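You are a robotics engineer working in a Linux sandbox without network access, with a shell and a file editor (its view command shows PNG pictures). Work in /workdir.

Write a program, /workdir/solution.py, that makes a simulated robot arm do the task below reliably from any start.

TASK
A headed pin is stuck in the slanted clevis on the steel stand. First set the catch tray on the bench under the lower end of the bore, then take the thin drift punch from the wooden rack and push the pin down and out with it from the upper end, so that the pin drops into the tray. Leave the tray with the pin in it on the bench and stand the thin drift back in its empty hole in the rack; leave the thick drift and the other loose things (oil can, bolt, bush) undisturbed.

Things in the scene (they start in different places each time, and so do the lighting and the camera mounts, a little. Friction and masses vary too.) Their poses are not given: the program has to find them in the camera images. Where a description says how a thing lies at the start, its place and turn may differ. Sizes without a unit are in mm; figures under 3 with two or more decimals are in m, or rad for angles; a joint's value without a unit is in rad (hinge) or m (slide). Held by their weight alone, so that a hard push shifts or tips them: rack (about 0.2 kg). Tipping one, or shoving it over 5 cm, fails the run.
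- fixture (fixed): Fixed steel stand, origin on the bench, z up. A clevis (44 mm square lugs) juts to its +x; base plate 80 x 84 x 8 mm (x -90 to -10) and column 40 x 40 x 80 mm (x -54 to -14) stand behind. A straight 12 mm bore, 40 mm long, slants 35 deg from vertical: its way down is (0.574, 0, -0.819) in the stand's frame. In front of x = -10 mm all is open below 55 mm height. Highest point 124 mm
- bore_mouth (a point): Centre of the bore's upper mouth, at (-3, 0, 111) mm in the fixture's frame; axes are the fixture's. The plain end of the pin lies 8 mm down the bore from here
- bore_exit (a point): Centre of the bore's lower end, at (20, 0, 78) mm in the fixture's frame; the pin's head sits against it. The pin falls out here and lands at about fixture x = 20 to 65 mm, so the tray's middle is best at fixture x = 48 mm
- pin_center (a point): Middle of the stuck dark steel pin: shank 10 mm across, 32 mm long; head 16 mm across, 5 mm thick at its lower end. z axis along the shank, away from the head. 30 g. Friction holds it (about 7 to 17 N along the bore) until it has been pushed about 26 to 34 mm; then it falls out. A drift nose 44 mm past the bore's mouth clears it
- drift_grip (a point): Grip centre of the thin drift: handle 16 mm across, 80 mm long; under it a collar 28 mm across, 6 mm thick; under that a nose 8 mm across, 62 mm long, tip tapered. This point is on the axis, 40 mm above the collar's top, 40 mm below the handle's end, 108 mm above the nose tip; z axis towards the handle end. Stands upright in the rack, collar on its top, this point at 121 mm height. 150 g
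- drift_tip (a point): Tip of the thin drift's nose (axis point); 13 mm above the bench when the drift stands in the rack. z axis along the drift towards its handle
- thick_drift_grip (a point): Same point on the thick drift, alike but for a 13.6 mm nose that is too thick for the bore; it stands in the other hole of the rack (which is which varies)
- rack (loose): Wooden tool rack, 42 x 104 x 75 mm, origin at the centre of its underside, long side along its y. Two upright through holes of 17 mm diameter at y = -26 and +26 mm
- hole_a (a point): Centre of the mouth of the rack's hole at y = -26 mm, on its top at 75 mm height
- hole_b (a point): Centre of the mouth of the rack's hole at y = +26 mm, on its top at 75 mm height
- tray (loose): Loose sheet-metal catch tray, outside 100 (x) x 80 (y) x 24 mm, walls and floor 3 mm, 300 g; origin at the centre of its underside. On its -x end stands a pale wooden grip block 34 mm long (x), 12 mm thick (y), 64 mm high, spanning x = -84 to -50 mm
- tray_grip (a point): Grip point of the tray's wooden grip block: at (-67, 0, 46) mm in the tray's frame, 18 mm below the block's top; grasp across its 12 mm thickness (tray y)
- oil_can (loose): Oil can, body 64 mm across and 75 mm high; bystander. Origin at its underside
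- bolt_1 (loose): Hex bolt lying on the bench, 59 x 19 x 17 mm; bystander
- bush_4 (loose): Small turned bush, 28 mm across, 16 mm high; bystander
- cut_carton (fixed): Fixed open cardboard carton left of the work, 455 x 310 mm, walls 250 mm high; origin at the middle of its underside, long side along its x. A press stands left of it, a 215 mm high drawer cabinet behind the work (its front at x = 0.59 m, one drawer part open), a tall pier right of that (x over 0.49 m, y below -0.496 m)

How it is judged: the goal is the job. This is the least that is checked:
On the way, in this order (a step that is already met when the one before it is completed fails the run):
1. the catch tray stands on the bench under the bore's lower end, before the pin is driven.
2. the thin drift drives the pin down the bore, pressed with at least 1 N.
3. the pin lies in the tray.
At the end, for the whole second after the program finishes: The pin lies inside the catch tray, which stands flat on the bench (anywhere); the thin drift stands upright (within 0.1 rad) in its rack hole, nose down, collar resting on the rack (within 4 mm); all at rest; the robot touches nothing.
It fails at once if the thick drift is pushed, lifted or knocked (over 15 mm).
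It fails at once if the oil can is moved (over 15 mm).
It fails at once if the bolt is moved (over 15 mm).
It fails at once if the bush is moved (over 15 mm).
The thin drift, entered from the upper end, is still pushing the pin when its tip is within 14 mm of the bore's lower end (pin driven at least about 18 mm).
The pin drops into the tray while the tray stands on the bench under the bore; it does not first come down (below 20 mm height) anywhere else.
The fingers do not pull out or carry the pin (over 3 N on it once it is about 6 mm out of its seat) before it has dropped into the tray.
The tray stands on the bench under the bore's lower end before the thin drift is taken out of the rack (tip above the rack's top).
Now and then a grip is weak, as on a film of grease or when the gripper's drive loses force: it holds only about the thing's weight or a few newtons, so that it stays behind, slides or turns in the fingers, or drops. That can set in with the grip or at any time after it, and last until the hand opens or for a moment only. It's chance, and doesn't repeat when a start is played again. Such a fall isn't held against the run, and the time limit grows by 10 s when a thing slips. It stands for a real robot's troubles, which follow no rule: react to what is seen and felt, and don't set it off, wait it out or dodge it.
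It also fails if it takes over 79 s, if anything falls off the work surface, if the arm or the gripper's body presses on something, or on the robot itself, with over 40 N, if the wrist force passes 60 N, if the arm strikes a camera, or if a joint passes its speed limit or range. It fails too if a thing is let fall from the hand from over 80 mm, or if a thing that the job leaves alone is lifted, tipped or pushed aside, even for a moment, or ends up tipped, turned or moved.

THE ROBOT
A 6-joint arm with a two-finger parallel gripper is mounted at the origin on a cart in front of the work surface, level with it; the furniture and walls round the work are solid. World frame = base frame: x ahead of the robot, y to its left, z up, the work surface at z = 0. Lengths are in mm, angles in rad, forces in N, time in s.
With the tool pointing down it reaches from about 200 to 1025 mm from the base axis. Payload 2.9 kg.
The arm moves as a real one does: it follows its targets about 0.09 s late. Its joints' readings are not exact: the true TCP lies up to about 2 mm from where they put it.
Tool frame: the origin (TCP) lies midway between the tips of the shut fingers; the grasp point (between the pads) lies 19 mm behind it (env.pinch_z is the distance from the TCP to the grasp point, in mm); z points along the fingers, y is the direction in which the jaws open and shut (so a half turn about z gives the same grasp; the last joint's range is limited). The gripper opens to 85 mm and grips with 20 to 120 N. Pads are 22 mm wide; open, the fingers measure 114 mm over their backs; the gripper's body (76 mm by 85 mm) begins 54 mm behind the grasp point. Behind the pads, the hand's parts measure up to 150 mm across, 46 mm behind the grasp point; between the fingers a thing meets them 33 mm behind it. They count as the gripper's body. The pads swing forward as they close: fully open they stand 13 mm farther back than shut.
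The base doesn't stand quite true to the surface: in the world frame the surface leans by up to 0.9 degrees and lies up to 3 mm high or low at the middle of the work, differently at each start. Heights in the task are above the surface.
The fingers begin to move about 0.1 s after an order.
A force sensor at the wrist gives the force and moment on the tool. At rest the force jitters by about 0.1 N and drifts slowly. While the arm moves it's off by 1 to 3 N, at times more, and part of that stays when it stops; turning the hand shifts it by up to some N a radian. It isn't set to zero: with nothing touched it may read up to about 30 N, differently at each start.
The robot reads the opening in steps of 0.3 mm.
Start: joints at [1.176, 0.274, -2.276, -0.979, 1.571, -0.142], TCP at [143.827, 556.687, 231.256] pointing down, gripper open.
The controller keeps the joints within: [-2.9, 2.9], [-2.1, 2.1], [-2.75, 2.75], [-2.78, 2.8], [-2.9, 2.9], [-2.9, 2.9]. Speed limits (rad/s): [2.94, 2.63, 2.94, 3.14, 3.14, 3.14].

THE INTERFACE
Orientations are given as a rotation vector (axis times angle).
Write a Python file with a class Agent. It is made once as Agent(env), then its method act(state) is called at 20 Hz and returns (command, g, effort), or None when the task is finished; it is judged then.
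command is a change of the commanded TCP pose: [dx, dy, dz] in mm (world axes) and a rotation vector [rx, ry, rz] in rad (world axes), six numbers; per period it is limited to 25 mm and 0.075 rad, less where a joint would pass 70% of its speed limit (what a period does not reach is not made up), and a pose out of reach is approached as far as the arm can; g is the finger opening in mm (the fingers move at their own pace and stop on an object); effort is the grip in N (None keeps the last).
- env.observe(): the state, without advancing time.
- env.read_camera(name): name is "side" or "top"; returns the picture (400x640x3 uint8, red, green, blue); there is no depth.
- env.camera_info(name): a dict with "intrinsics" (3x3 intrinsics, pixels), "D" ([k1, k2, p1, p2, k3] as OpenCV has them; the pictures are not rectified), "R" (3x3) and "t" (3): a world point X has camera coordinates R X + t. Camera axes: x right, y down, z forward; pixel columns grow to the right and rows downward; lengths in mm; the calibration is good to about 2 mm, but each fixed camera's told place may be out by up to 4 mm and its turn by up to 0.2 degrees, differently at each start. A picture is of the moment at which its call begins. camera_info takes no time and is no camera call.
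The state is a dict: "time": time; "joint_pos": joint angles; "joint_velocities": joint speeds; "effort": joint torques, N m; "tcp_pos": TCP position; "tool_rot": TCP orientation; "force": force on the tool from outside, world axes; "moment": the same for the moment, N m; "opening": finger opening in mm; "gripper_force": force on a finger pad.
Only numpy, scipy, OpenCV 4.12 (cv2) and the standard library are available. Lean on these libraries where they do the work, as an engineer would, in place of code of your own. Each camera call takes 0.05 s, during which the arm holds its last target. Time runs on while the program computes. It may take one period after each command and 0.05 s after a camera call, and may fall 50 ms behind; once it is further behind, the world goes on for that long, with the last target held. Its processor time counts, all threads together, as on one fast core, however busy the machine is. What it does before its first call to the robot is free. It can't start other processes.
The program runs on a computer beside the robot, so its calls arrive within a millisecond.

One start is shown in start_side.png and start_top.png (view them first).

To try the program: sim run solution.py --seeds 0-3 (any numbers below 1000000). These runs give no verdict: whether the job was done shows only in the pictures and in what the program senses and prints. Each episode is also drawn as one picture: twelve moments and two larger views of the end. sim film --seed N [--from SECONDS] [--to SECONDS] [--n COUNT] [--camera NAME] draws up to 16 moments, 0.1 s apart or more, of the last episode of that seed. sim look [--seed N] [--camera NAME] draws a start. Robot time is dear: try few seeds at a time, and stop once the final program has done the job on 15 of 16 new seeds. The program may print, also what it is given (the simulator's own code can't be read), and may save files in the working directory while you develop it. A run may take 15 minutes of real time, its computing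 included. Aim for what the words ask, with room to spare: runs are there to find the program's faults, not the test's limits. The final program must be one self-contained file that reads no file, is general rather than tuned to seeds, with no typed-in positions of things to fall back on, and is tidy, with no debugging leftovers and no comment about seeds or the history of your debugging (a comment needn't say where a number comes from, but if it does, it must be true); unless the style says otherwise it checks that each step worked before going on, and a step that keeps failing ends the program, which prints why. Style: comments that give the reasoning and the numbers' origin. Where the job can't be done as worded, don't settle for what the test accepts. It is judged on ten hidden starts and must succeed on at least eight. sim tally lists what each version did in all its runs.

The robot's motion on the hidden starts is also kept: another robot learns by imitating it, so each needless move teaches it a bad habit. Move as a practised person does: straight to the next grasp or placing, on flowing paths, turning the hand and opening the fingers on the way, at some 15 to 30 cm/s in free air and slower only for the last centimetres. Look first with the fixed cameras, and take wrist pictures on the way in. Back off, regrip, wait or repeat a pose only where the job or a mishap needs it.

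View /workdir/start_side.png

View /workdir/start_top.png

```bash
cd /workdir; ls -la; sim --help; sim run --help; sim look --help; sim film --help; nproc; python3 -V
```

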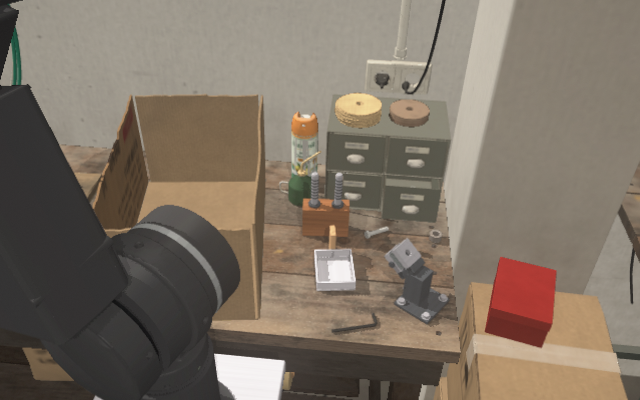

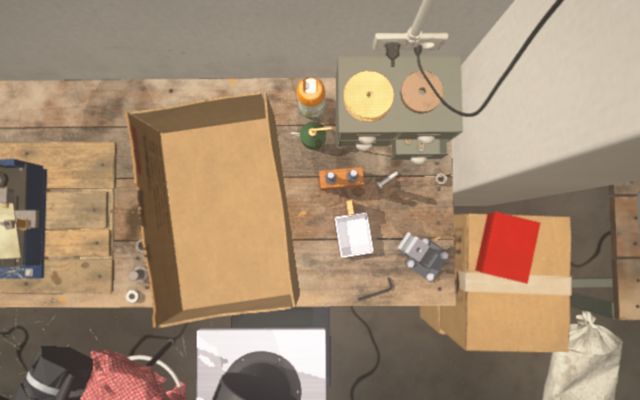

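```text
total 576
drwxr-xr-x  3 agent agent   4096 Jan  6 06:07 .
drwxr-xr-x 23 root  root    4096 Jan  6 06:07 ..
drwxr-xr-x  2 agent agent   4096 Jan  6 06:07 pics
-rw-r--r--  1 agent agent 281937 Jan  1  1970 start_side.png
-rw-r--r--  1 agent agent 292894 Jan  1  1970 start_top.png
usage: sim [-h] {run,look,film,tally} ...

positional arguments:
  {run,look,film,tally}

options:
  -h, --help            show this help message and exit
usage: sim run [-h] [--seeds SEEDS] [--film] program

positional arguments:
  program

options:
  -h, --help     show this help message and exit
  --seeds SEEDS
  --film
usage: sim look [-h] [--seed SEED] [--camera CAMERA]

options:
  -h, --help       show this help message and exit
  --seed SEED
  --camera CAMERA
usage: sim film [-h] [--seed SEED] [--from START] [--to STOP] [--n N]
                [--camera CAMERA]

options:
  -h, --help       show this help message and exit
  --seed SEED
  --from START
  --to STOP
  --n N
  --camera CAMERA
4
Python 3.13.15
```

```bash
cd /workdir; for s in 0 1 2; do sim look --seed $s; done; ls -la pics; sim tally; python3 -c "import cv2,scipy,numpy;print(cv2.__version__,scipy.__version__,numpy.__version__)"; pip list 2>/dev/null
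```

```text
picture: /workdir/pics/look_1.png
picture: /workdir/pics/look_2.png
picture: /workdir/pics/look_3.png
total 844
drwxr-xr-x 2 agent agent   4096 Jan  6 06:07 .
drwxr-xr-x 3 agent agent   4096 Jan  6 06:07 ..
-rw-r--r-- 1 agent agent 279748 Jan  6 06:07 look_1.png
-rw-r--r-- 1 agent agent 284973 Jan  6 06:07 look_2.png
-rw-r--r-- 1 agent agent 284729 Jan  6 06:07 look_3.png
no runs yet
4.12.0 1.16.1 2.3.5
```

```bash
cd /workdir; mkdir -p data; cat > grab.py <<'E'
import numpy as np, pickle, time, os
class Agent:
    def __init__(s, env):
        s.env=env
    def act(s, st):
        e=s.env
        d={'state':st,'pinch':e.pinch_z}
        for c in ('side','top'):
            d[c]=[e.read_camera(c) for _ in range(2)]
            d[c+'_info']=e.camera_info(c)
        n=len(os.listdir('/workdir/data'))
        print(n, st, d['side_info'], d['top_info'], e.pinch_z, [a for a in dir(e) if not a.startswith('_')])
        pickle.dump(d,open('/workdir/data/g_%d.pkl'%time.time_ns(),'wb'))
        return None
E
time sim run grab.py --seeds 0-1; ls data; sim tally
```

View /workdir/pics/look_1.png

```text
seed 0: ran (1.5 s)
  peaks (forces smoothed over 0.04 s; joint_speed as a share of its limit): {'wrist_N': 0.02, 'joint_speed': 0.0}
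  printed:
    1 {'time': 0.0, 'joint_pos': array([ 1.17569473,  0.27429441, -2.2761758 , -0.97846707,  1.5708005 ,
           -0.14231578]), 'joint_velocities': array([ 0.00035007, -0.00017053, -0.00019995,  0.00036589, -0.0006543 ,
           -0.00017685]), 'effort': array([-3.03089346e-02, -4.03669185e+01,  1.99392793e+01, -6.35083646e+00,
           -4.75500271e-03,  2.35202118e-03]), 'tcp_pos': array([143.69287513, 556.35818612, 230.79647286]), 'tool_rot': array([ 2.48327981e+00,  1.92333055e+00, -1.65112368e-03]), 'force': array([ 2.53901582,  4.64459734, -7.7646845 ]), 'moment': array([ 0.12089128, -0.15201381, -0.05076338]), 'gripper_force': 0.0, 'opening': 85.544} {'intrinsics': array([[615.45144979,   0.        , 307.93549381],
           [  0.        , 615.45144979, 206.20470471],
           [  0.        ,   0.        ,   1.        ]]), 'D': array([0.02748615, 0.        , 0.        , 0.        , 0.        ]), 'R': array([[ 0.08139355, -0.99637292, -0.02482127],
           [-0.61670127, -0.03078286, -0.78659516],
           [ 0.78297805,  0.07933108, -0.61696998]]), 't': array([-205.43585885,  364.80211402, 1026.51712073])} {'intrinsics': array([[568.65883238,   0.        , 319.40733198],
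           [  0.        , 568.65883238, 186.47025535],
           [  0.        ,   0.        ,   1.        ]]), 'D': array([-0.0226344,  0.       ,  0.       ,  0.       ,  0.       ]), 'R': array([[ 0.00410114, -0.99997023, -0.00653596],
           [-0.99714564, -0.00359662, -0.07541644],
           [ 0.07539069,  0.00682659, -0.9971307 ]]), 't': array([-141.06071573,  496.37269406, 1377.45458068])} 18.700000000000003 ['Unreachable', 'camera_info', 'observe', 'pinch_z', 'read_camera']
seed 1: ran (1.5 s)
  peaks (forces smoothed over 0.04 s; joint_speed as a share of its limit): {'wrist_N': 0.03, 'joint_speed': 0.0}
  printed:
    0 {'time': 0.0, 'joint_pos': array([ 1.17571098,  0.27429647, -2.27619253, -0.97847382,  1.57080331,
           -0.1422964 ]), 'joint_velocities': array([-9.58748245e-05,  1.65400549e-06, -5.23755051e-04, -5.87453871e-04,
            5.47775379e-04,  6.50480139e-04]), 'effort': array([-5.48400577e-01, -3.97287062e+01,  2.02219005e+01, -6.36203333e+00,
           -5.83571812e-03,  5.42500751e-03]), 'tcp_pos': array([143.68033937, 556.35380044, 230.78948413]), 'tool_rot': array([ 2.48328001e+00,  1.92332451e+00, -1.66972127e-03]), 'force': array([ 0.62662479, -4.59566079, -2.00675714]), 'moment': array([-0.04628116,  0.01786898, -0.04581207]), 'gripper_force': 0.0, 'opening': 85.544} {'intrinsics': array([[615.45144979,   0.        , 307.93549381],
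           [  0.        , 615.45144979, 206.20470471],
           [  0.        ,   0.        ,   1.        ]]), 'D': array([0.02748615, 0.        , 0.        , 0.        , 0.        ]), 'R': array([[ 0.0771519 , -0.99699601, -0.00682236],
           [-0.64888011, -0.04501558, -0.75955789],
           [ 0.75696908,  0.06302823, -0.65040392]]), 't': array([-212.89509928,  363.01961298, 1037.06301273])} {'intrinsics': array([[568.65883238,   0.        , 319.40733198],
           [  0.        , 568.65883238, 186.47025535],
           [  0.        ,   0.        ,   1.        ]]), 'D': array([-0.0226344,  0.       ,  0.       ,  0.       ,  0.       ]), 'R': array([[-0.01927619, -0.9997823 ,  0.0079862 ],
           [-0.99907286,  0.01895374, -0.03865459],
           [ 0.03849481, -0.0087239 , -0.99922072]]), 't': array([-150.46139232,  467.74320264, 1386.96159416])} 18.700000000000003 ['Unreachable', 'camera_info', 'observe', 'pinch_z', 'read_camera']
2 run
g_1799215694314011743.pkl
g_1799215694553329023.pkl
version 1, grab.py: 2 runs, on seeds 0-1; peak wrist force 0 N, highest fall 0 mm, largest shift of a thing to be left alone 0 mm
The program as it stands hasn't run.

real	0m10.418s
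user	0m0.044s
sys	0m0.024s
```

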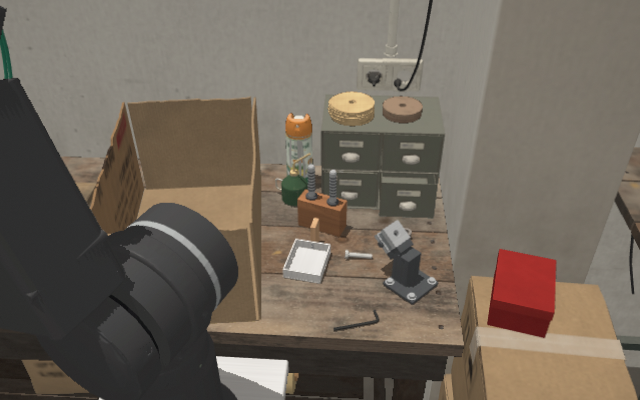

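```bash
cd /workdir; rm data/*; cat > grab.py <<'E'
import numpy as np, pickle, time, os
class Agent:
    def __init__(s, env):
        s.env=env
    def act(s, st):
        e=s.env
        d={'state':st,'pinch':e.pinch_z}
        for c in ('side','top'):
            d[c]=[e.read_camera(c) for _ in range(2)]
            d[c+'_info']=e.camera_info(c)
        n=time.time_ns()
        print(n)
        pickle.dump(d,open('/workdir/data/g_%d.pkl'%n,'wb'))
        return None
E
sim run grab.py --seeds 0-15 > log.txt; python3 - <<'E'
import re,os
t=open('/workdir/log.txt').read()
for s,n in re.findall(r'seed (\d+):.*?printed:\s+(\d+)',t,re.S):
    os.rename(f'/workdir/data/g_{n}.pkl',f'/workdir/data/s{s}.pkl')
import pickle,cv2,numpy as np
for c,box in (('top',(280,110,470,310)),('side',(265,140,465,340))):
    ims=[]
    for s in range(16):
        d=pickle.load(open(f'/workdir/data/s{s}.pkl','rb'))
        im=d[c][0][box[1]:box[3],box[0]:box[2],::-1]
        ims.append(cv2.resize(im,None,fx=2,fy=2,interpolation=cv2.INTER_CUBIC))
        if s<3: print(np.std(d[c][0].astype(float)-d[c][1]))
    cv2.imwrite(f'/workdir/pics/m_{c}.png',np.vstack([np.hstack(ims[i*4:i*4+4]) for i in range(4)]))
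E
```

View /workdir/pics/m_top.png

View /workdir/pics/m_side.png

```text
0.6773098852236523
0.6844205086764074
0.683536829455606
0.7481270012739795
0.7343821767885411
0.7375241146120795
```

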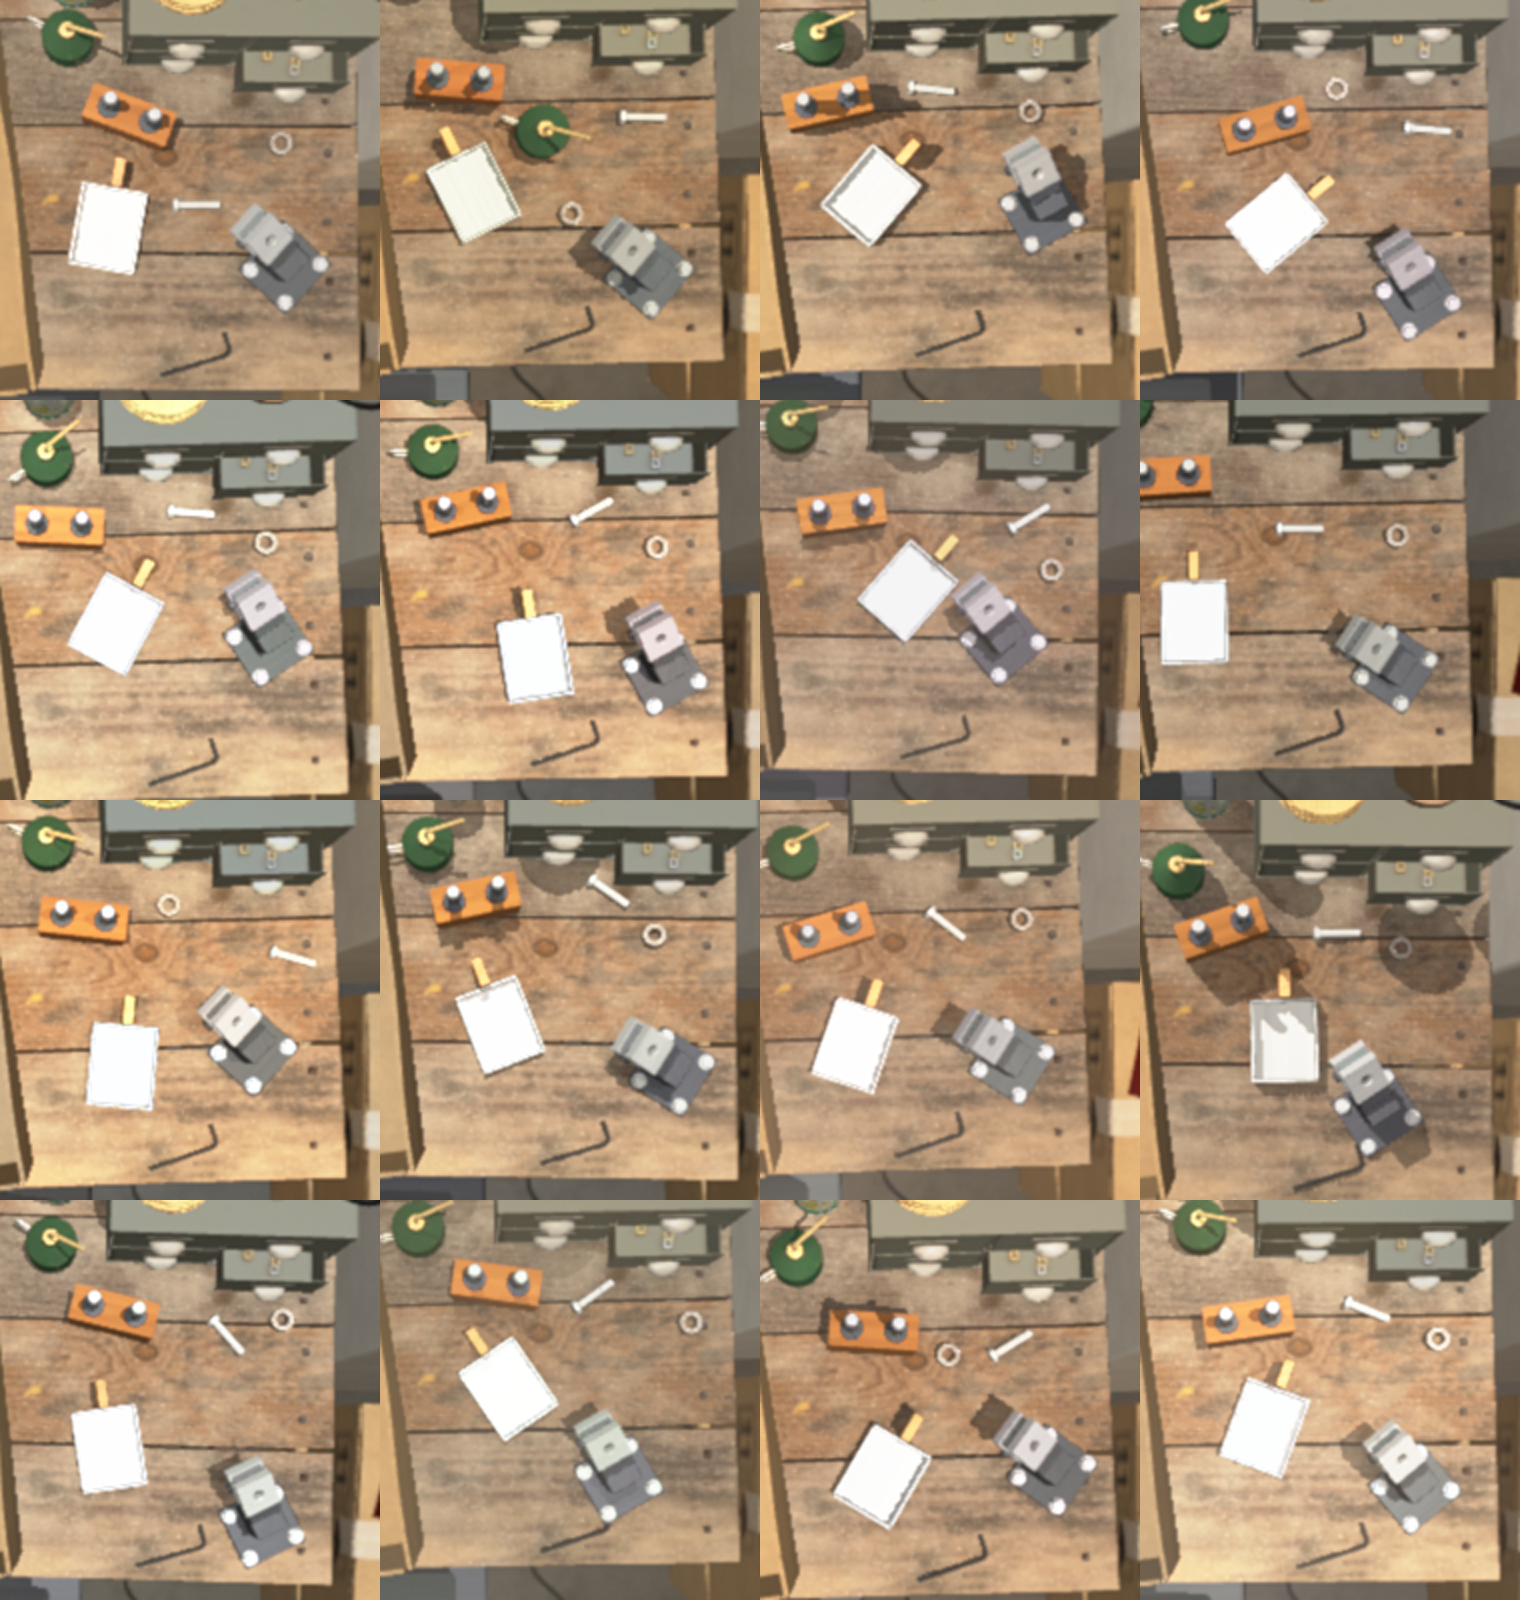

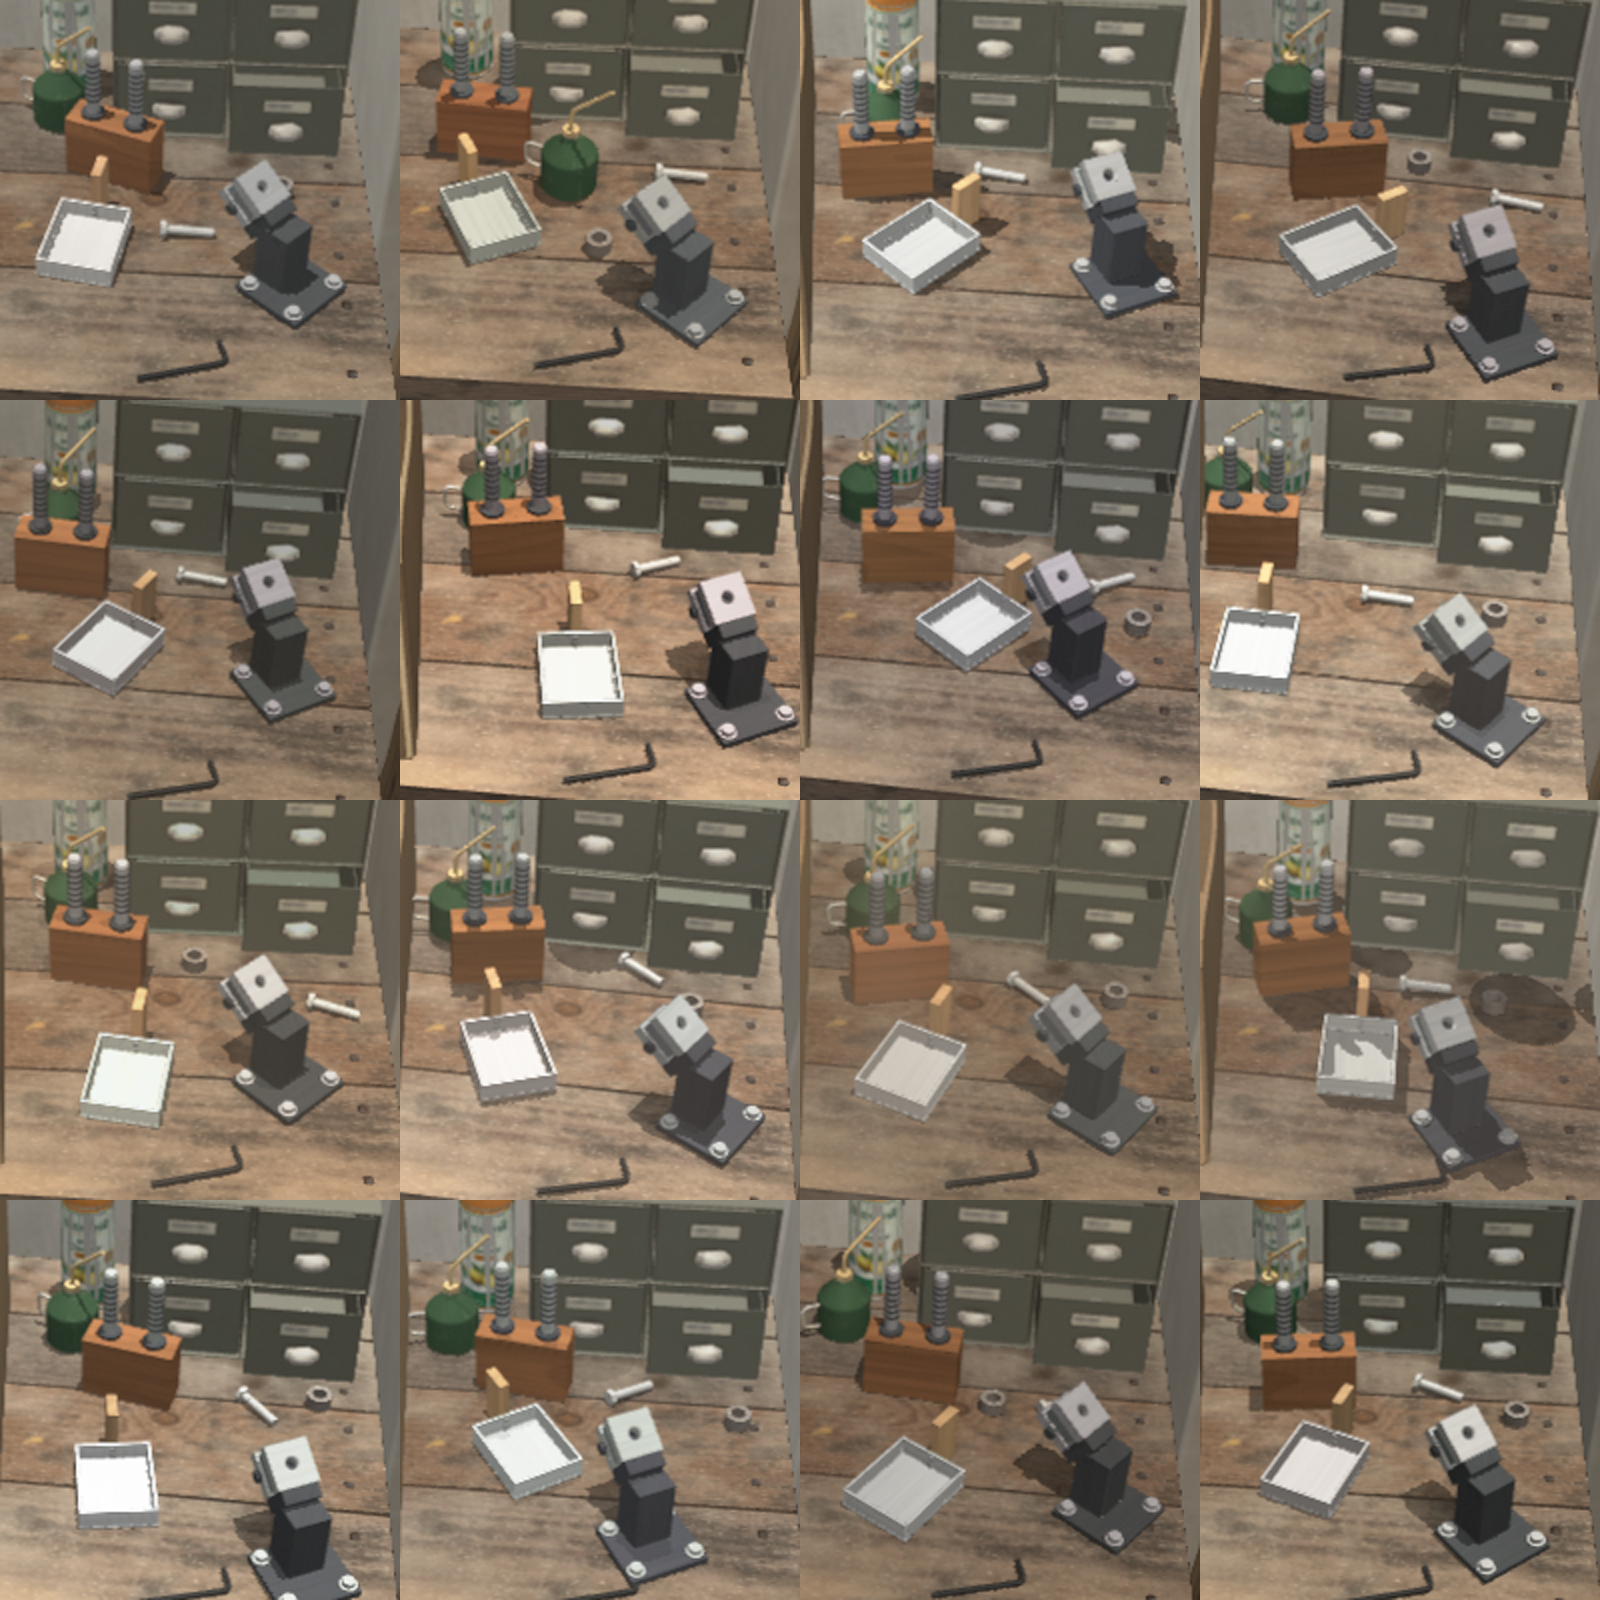

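```bash
cd /workdir; cat > common.py <<'E'
import pickle,cv2,numpy as np
def load(s): return pickle.load(open(f'/workdir/data/s{s}.pkl','rb'))
def proj(info,X):
    X=np.asarray(X,float).reshape(-1,3)
    return cv2.projectPoints(X,cv2.Rodrigues(info['R'])[0],info['t'],info['intrinsics'],info['D'])[0][:,0]
def back(info,uv,z):
    n=cv2.undistortPoints(np.asarray(uv,float).reshape(-1,1,2),info['intrinsics'],info['D'])[:,0]
    d=np.c_[n,np.ones(len(n))]@info['R']; C=-info['R'].T@info['t']
    return C+d*((z-C[2])/d[:,2])[:,None]
E
python3 - <<'E'
from common import *
top=[(130,117),(80,82),(68,102),(126,125),(58,126),(85,108),(82,112),(28,76),(84,120),(95,98),(68,130),(82,127),(114,112),(117,84),(113,131),(108,120)]
ims=[];it=[]
for s in range(16):
    d=load(s)
    P=back(d['top_info'],[280+top[s][0]/2,110+top[s][1]/2],75)[0]
    u,v=proj(d['side_info'],P)[0].astype(int)
    im=np.mean(d['side'],0).astype(np.uint8)[v-42:v+38,u-32:u+32,::-1]
    ims.append(cv2.resize(im,None,fx=6,fy=6,interpolation=cv2.INTER_CUBIC))
    u,v=proj(d['top_info'],P)[0].astype(int)
    im=np.mean(d['top'],0).astype(np.uint8)[v-20:v+20,u-28:u+28,::-1]
    it.append(cv2.resize(im,None,fx=7,fy=7,interpolation=cv2.INTER_CUBIC))
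    print(P, -d['side_info']['R'].T@d['side_info']['t'],-d['top_info']['R'].T@d['top_info']['t'])
cv2.imwrite('pics/a.png',np.vstack([np.hstack(ims[i*4:i*4+4]) for i in range(3)]))
cv2.imwrite('pics/b.png',np.vstack([np.hstack(it[i*4:i*4+4]) for i in range(4)]))
E
ls pics; sim look --seed 0 --camera foo
```

View /workdir/pics/a.png

View /workdir/pics/b.png

```text
[ 535.36410072 -199.74756312   75.        ] [-562.04529296 -274.89578251  915.18264355] [ 391.68712434 -148.67457498 1410.01495246]
[ 545.52597007 -161.80420816   75.        ] [-533.04316253 -261.2782696   948.79181478] [ 411.01840039 -147.19439924 1405.16279528]
[ 537.2957113  -141.34304596   75.        ] [-542.68131474 -278.00056752  926.36153027] [ 374.31356273 -169.8042422  1430.00565436]
[ 504.41446315 -207.47596529   75.        ] [-576.2879032  -275.65063822  908.71093841] [ 372.36176875 -161.61857263 1422.44954599]
[ 532.07151702 -138.0033697    75.        ] [-547.32821754 -257.59791291  949.02106071] [ 407.71568838 -146.13771803 1405.45871374]
[ 536.38695301 -163.90561951   75.        ] [-532.44551895 -283.90441344  918.75331048] [ 369.54244365 -167.74625596 1430.33400617]
[ 522.43545836 -163.87617029   75.        ] [-548.53074879 -276.64953896  948.99488606] [ 393.1219433  -172.26433366 1434.07620468]
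[ 560.10842651 -117.58030579   75.        ] [-566.33985059 -298.37727464  898.63073994] [ 385.54617682 -155.43091913 1401.38418977]
[ 525.19242884 -168.31385255   75.        ] [-528.36482326 -256.88341079  933.95132743] [ 375.47656461 -140.12335273 1421.4169033 ]
[ 549.27593707 -154.71749208   75.        ] [-533.80179701 -282.6714151   931.01373962] [ 379.87122684 -147.56407105 1427.51608442]
[ 504.2478939  -161.06190973   75.        ] [-538.15793905 -253.94453381  923.14110954] [ 396.24115078 -160.00119553 1436.74891611]
[ 526.32532444 -152.59113934   75.        ] [-563.04623587 -265.27024686  907.84164824] [ 362.98114212 -143.85664435 1398.03159337]
[ 531.46220031 -199.32620845   75.        ] [-547.82378537 -273.32578596  923.4765968 ] [ 360.65730348 -146.98831406 1433.85519998]
[ 547.83981086 -192.51907392   75.        ] [-527.17069369 -288.80475603  924.18027702] [ 405.21270229 -169.81946045 1410.08948931]
[ 518.80034377 -188.69561647   75.        ] [-535.49320223 -248.04666503  910.65255938] [ 359.47607881 -147.4454516  1400.39489557]
[ 516.02296557 -180.09546242   75.        ] [-532.09499768 -295.80951668  923.66559006] [ 367.78912619 -180.71069867 1397.02733682]
a.png
b.png
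look_1.png
look_2.png
look_3.png
m_side.png
m_top.png
refused: cameras: side, top
```

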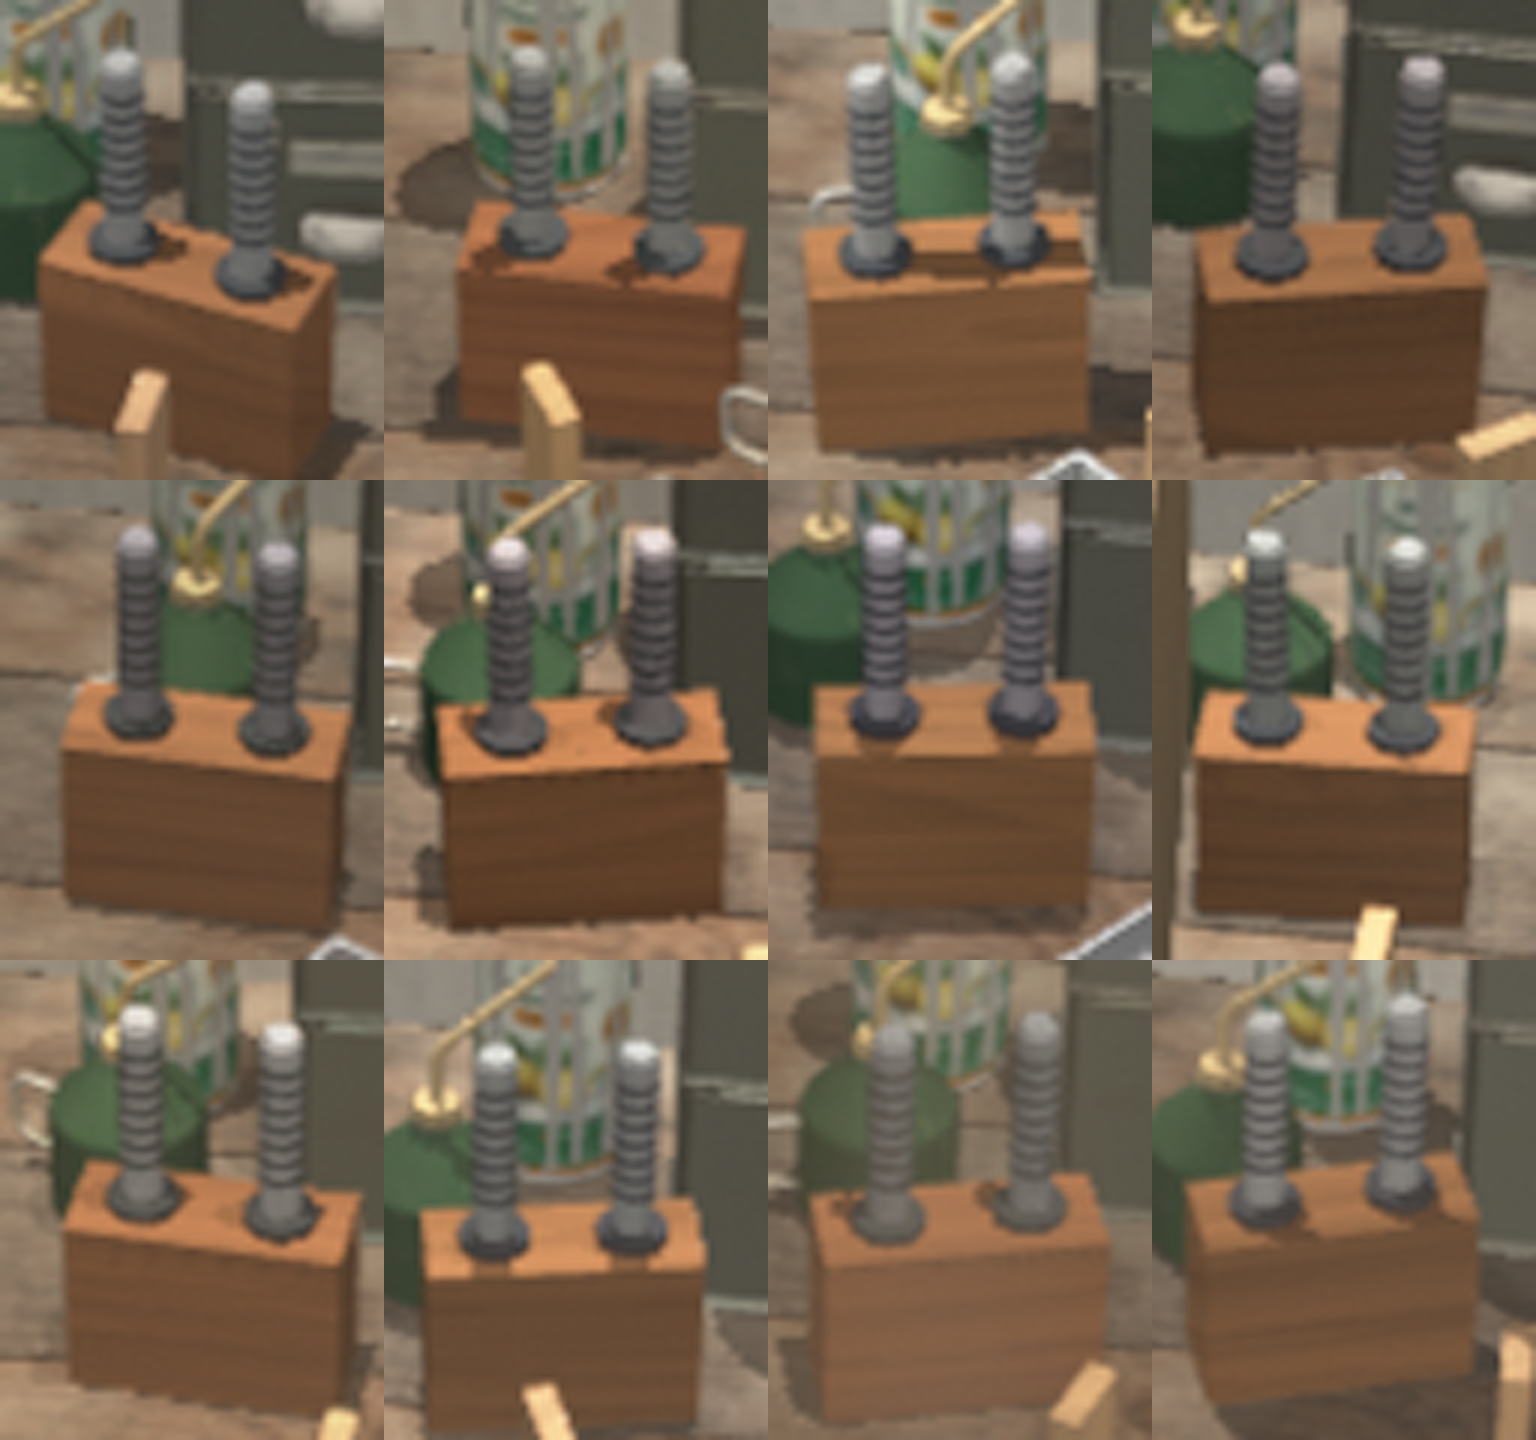

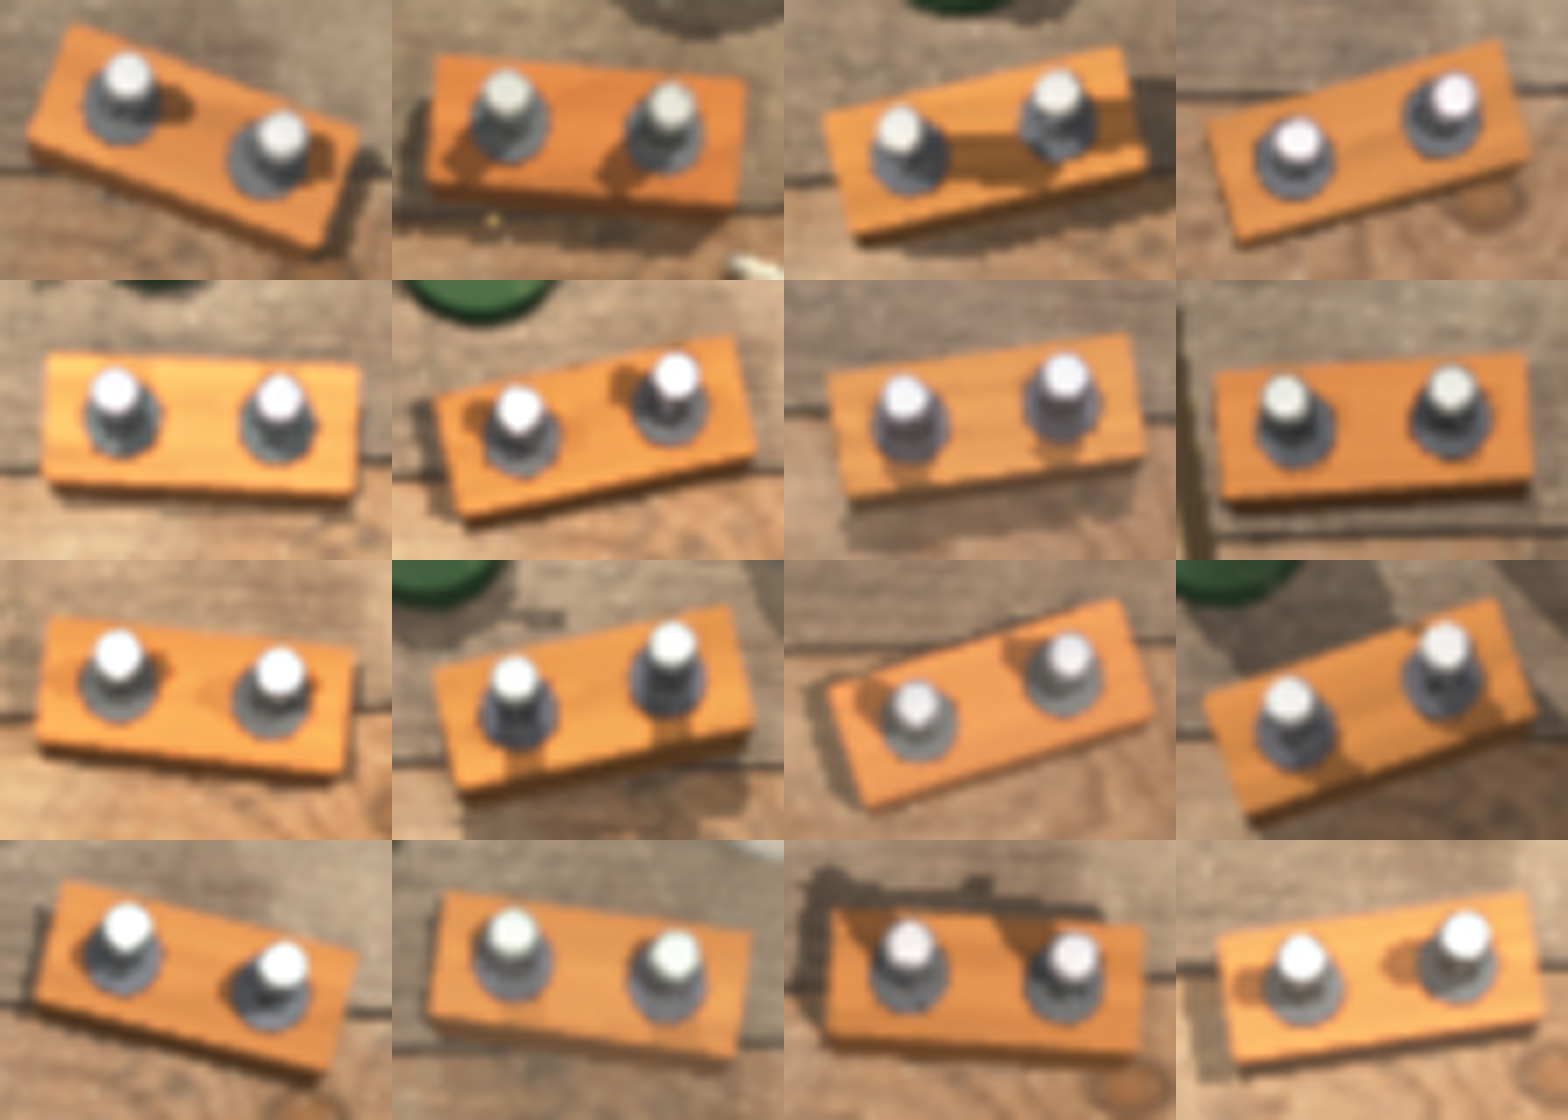

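```bash
cd /workdir; python3 - <<'E'
from common import *
top={0:(270,241),2:(278,173),5:(281,237),7:(236,248),11:(226,279),14:(273,246)}
ims=[];it=[]
for s in top:
    d=load(s)
    P=back(d['top_info'],[280+top[s][0]/2,110+top[s][1]/2],111)[0]
    u,v=proj(d['side_info'],P)[0].astype(int)
    im=np.mean(d['side'],0).astype(np.uint8)[v-20:v+76,u-28:u+46,::-1]
    im=(255*(im/255.)**.7).astype(np.uint8)
    ims.append(cv2.resize(im,None,fx=7,fy=7,interpolation=cv2.INTER_CUBIC))
    u,v=proj(d['top_info'],P)[0].astype(int)
    im=np.mean(d['top'],0).astype(np.uint8)[v-24:v+44,u-30:u+35,::-1]
    it.append(cv2.resize(im,None,fx=8,fy=8,interpolation=cv2.INTER_CUBIC))
    print(P)
cv2.imwrite('pics/a.png',np.vstack([np.hstack(ims[i*3:i*3+3]) for i in range(2)]))
cv2.imwrite('pics/b.png',np.vstack([np.hstack(it[i*3:i*3+3]) for i in range(2)]))
E
```

View /workdir/pics/a.png

View /workdir/pics/b.png

```text
[ 390.15312653 -357.84672534  111.        ]
[ 442.7097343  -383.15175329  111.        ]
[ 377.43127202 -387.65860201  111.        ]
[ 355.65761059 -351.52996368  111.        ]
[ 351.11462321 -316.14122897  111.        ]
[ 379.36916444 -365.04075571  111.        ]
```

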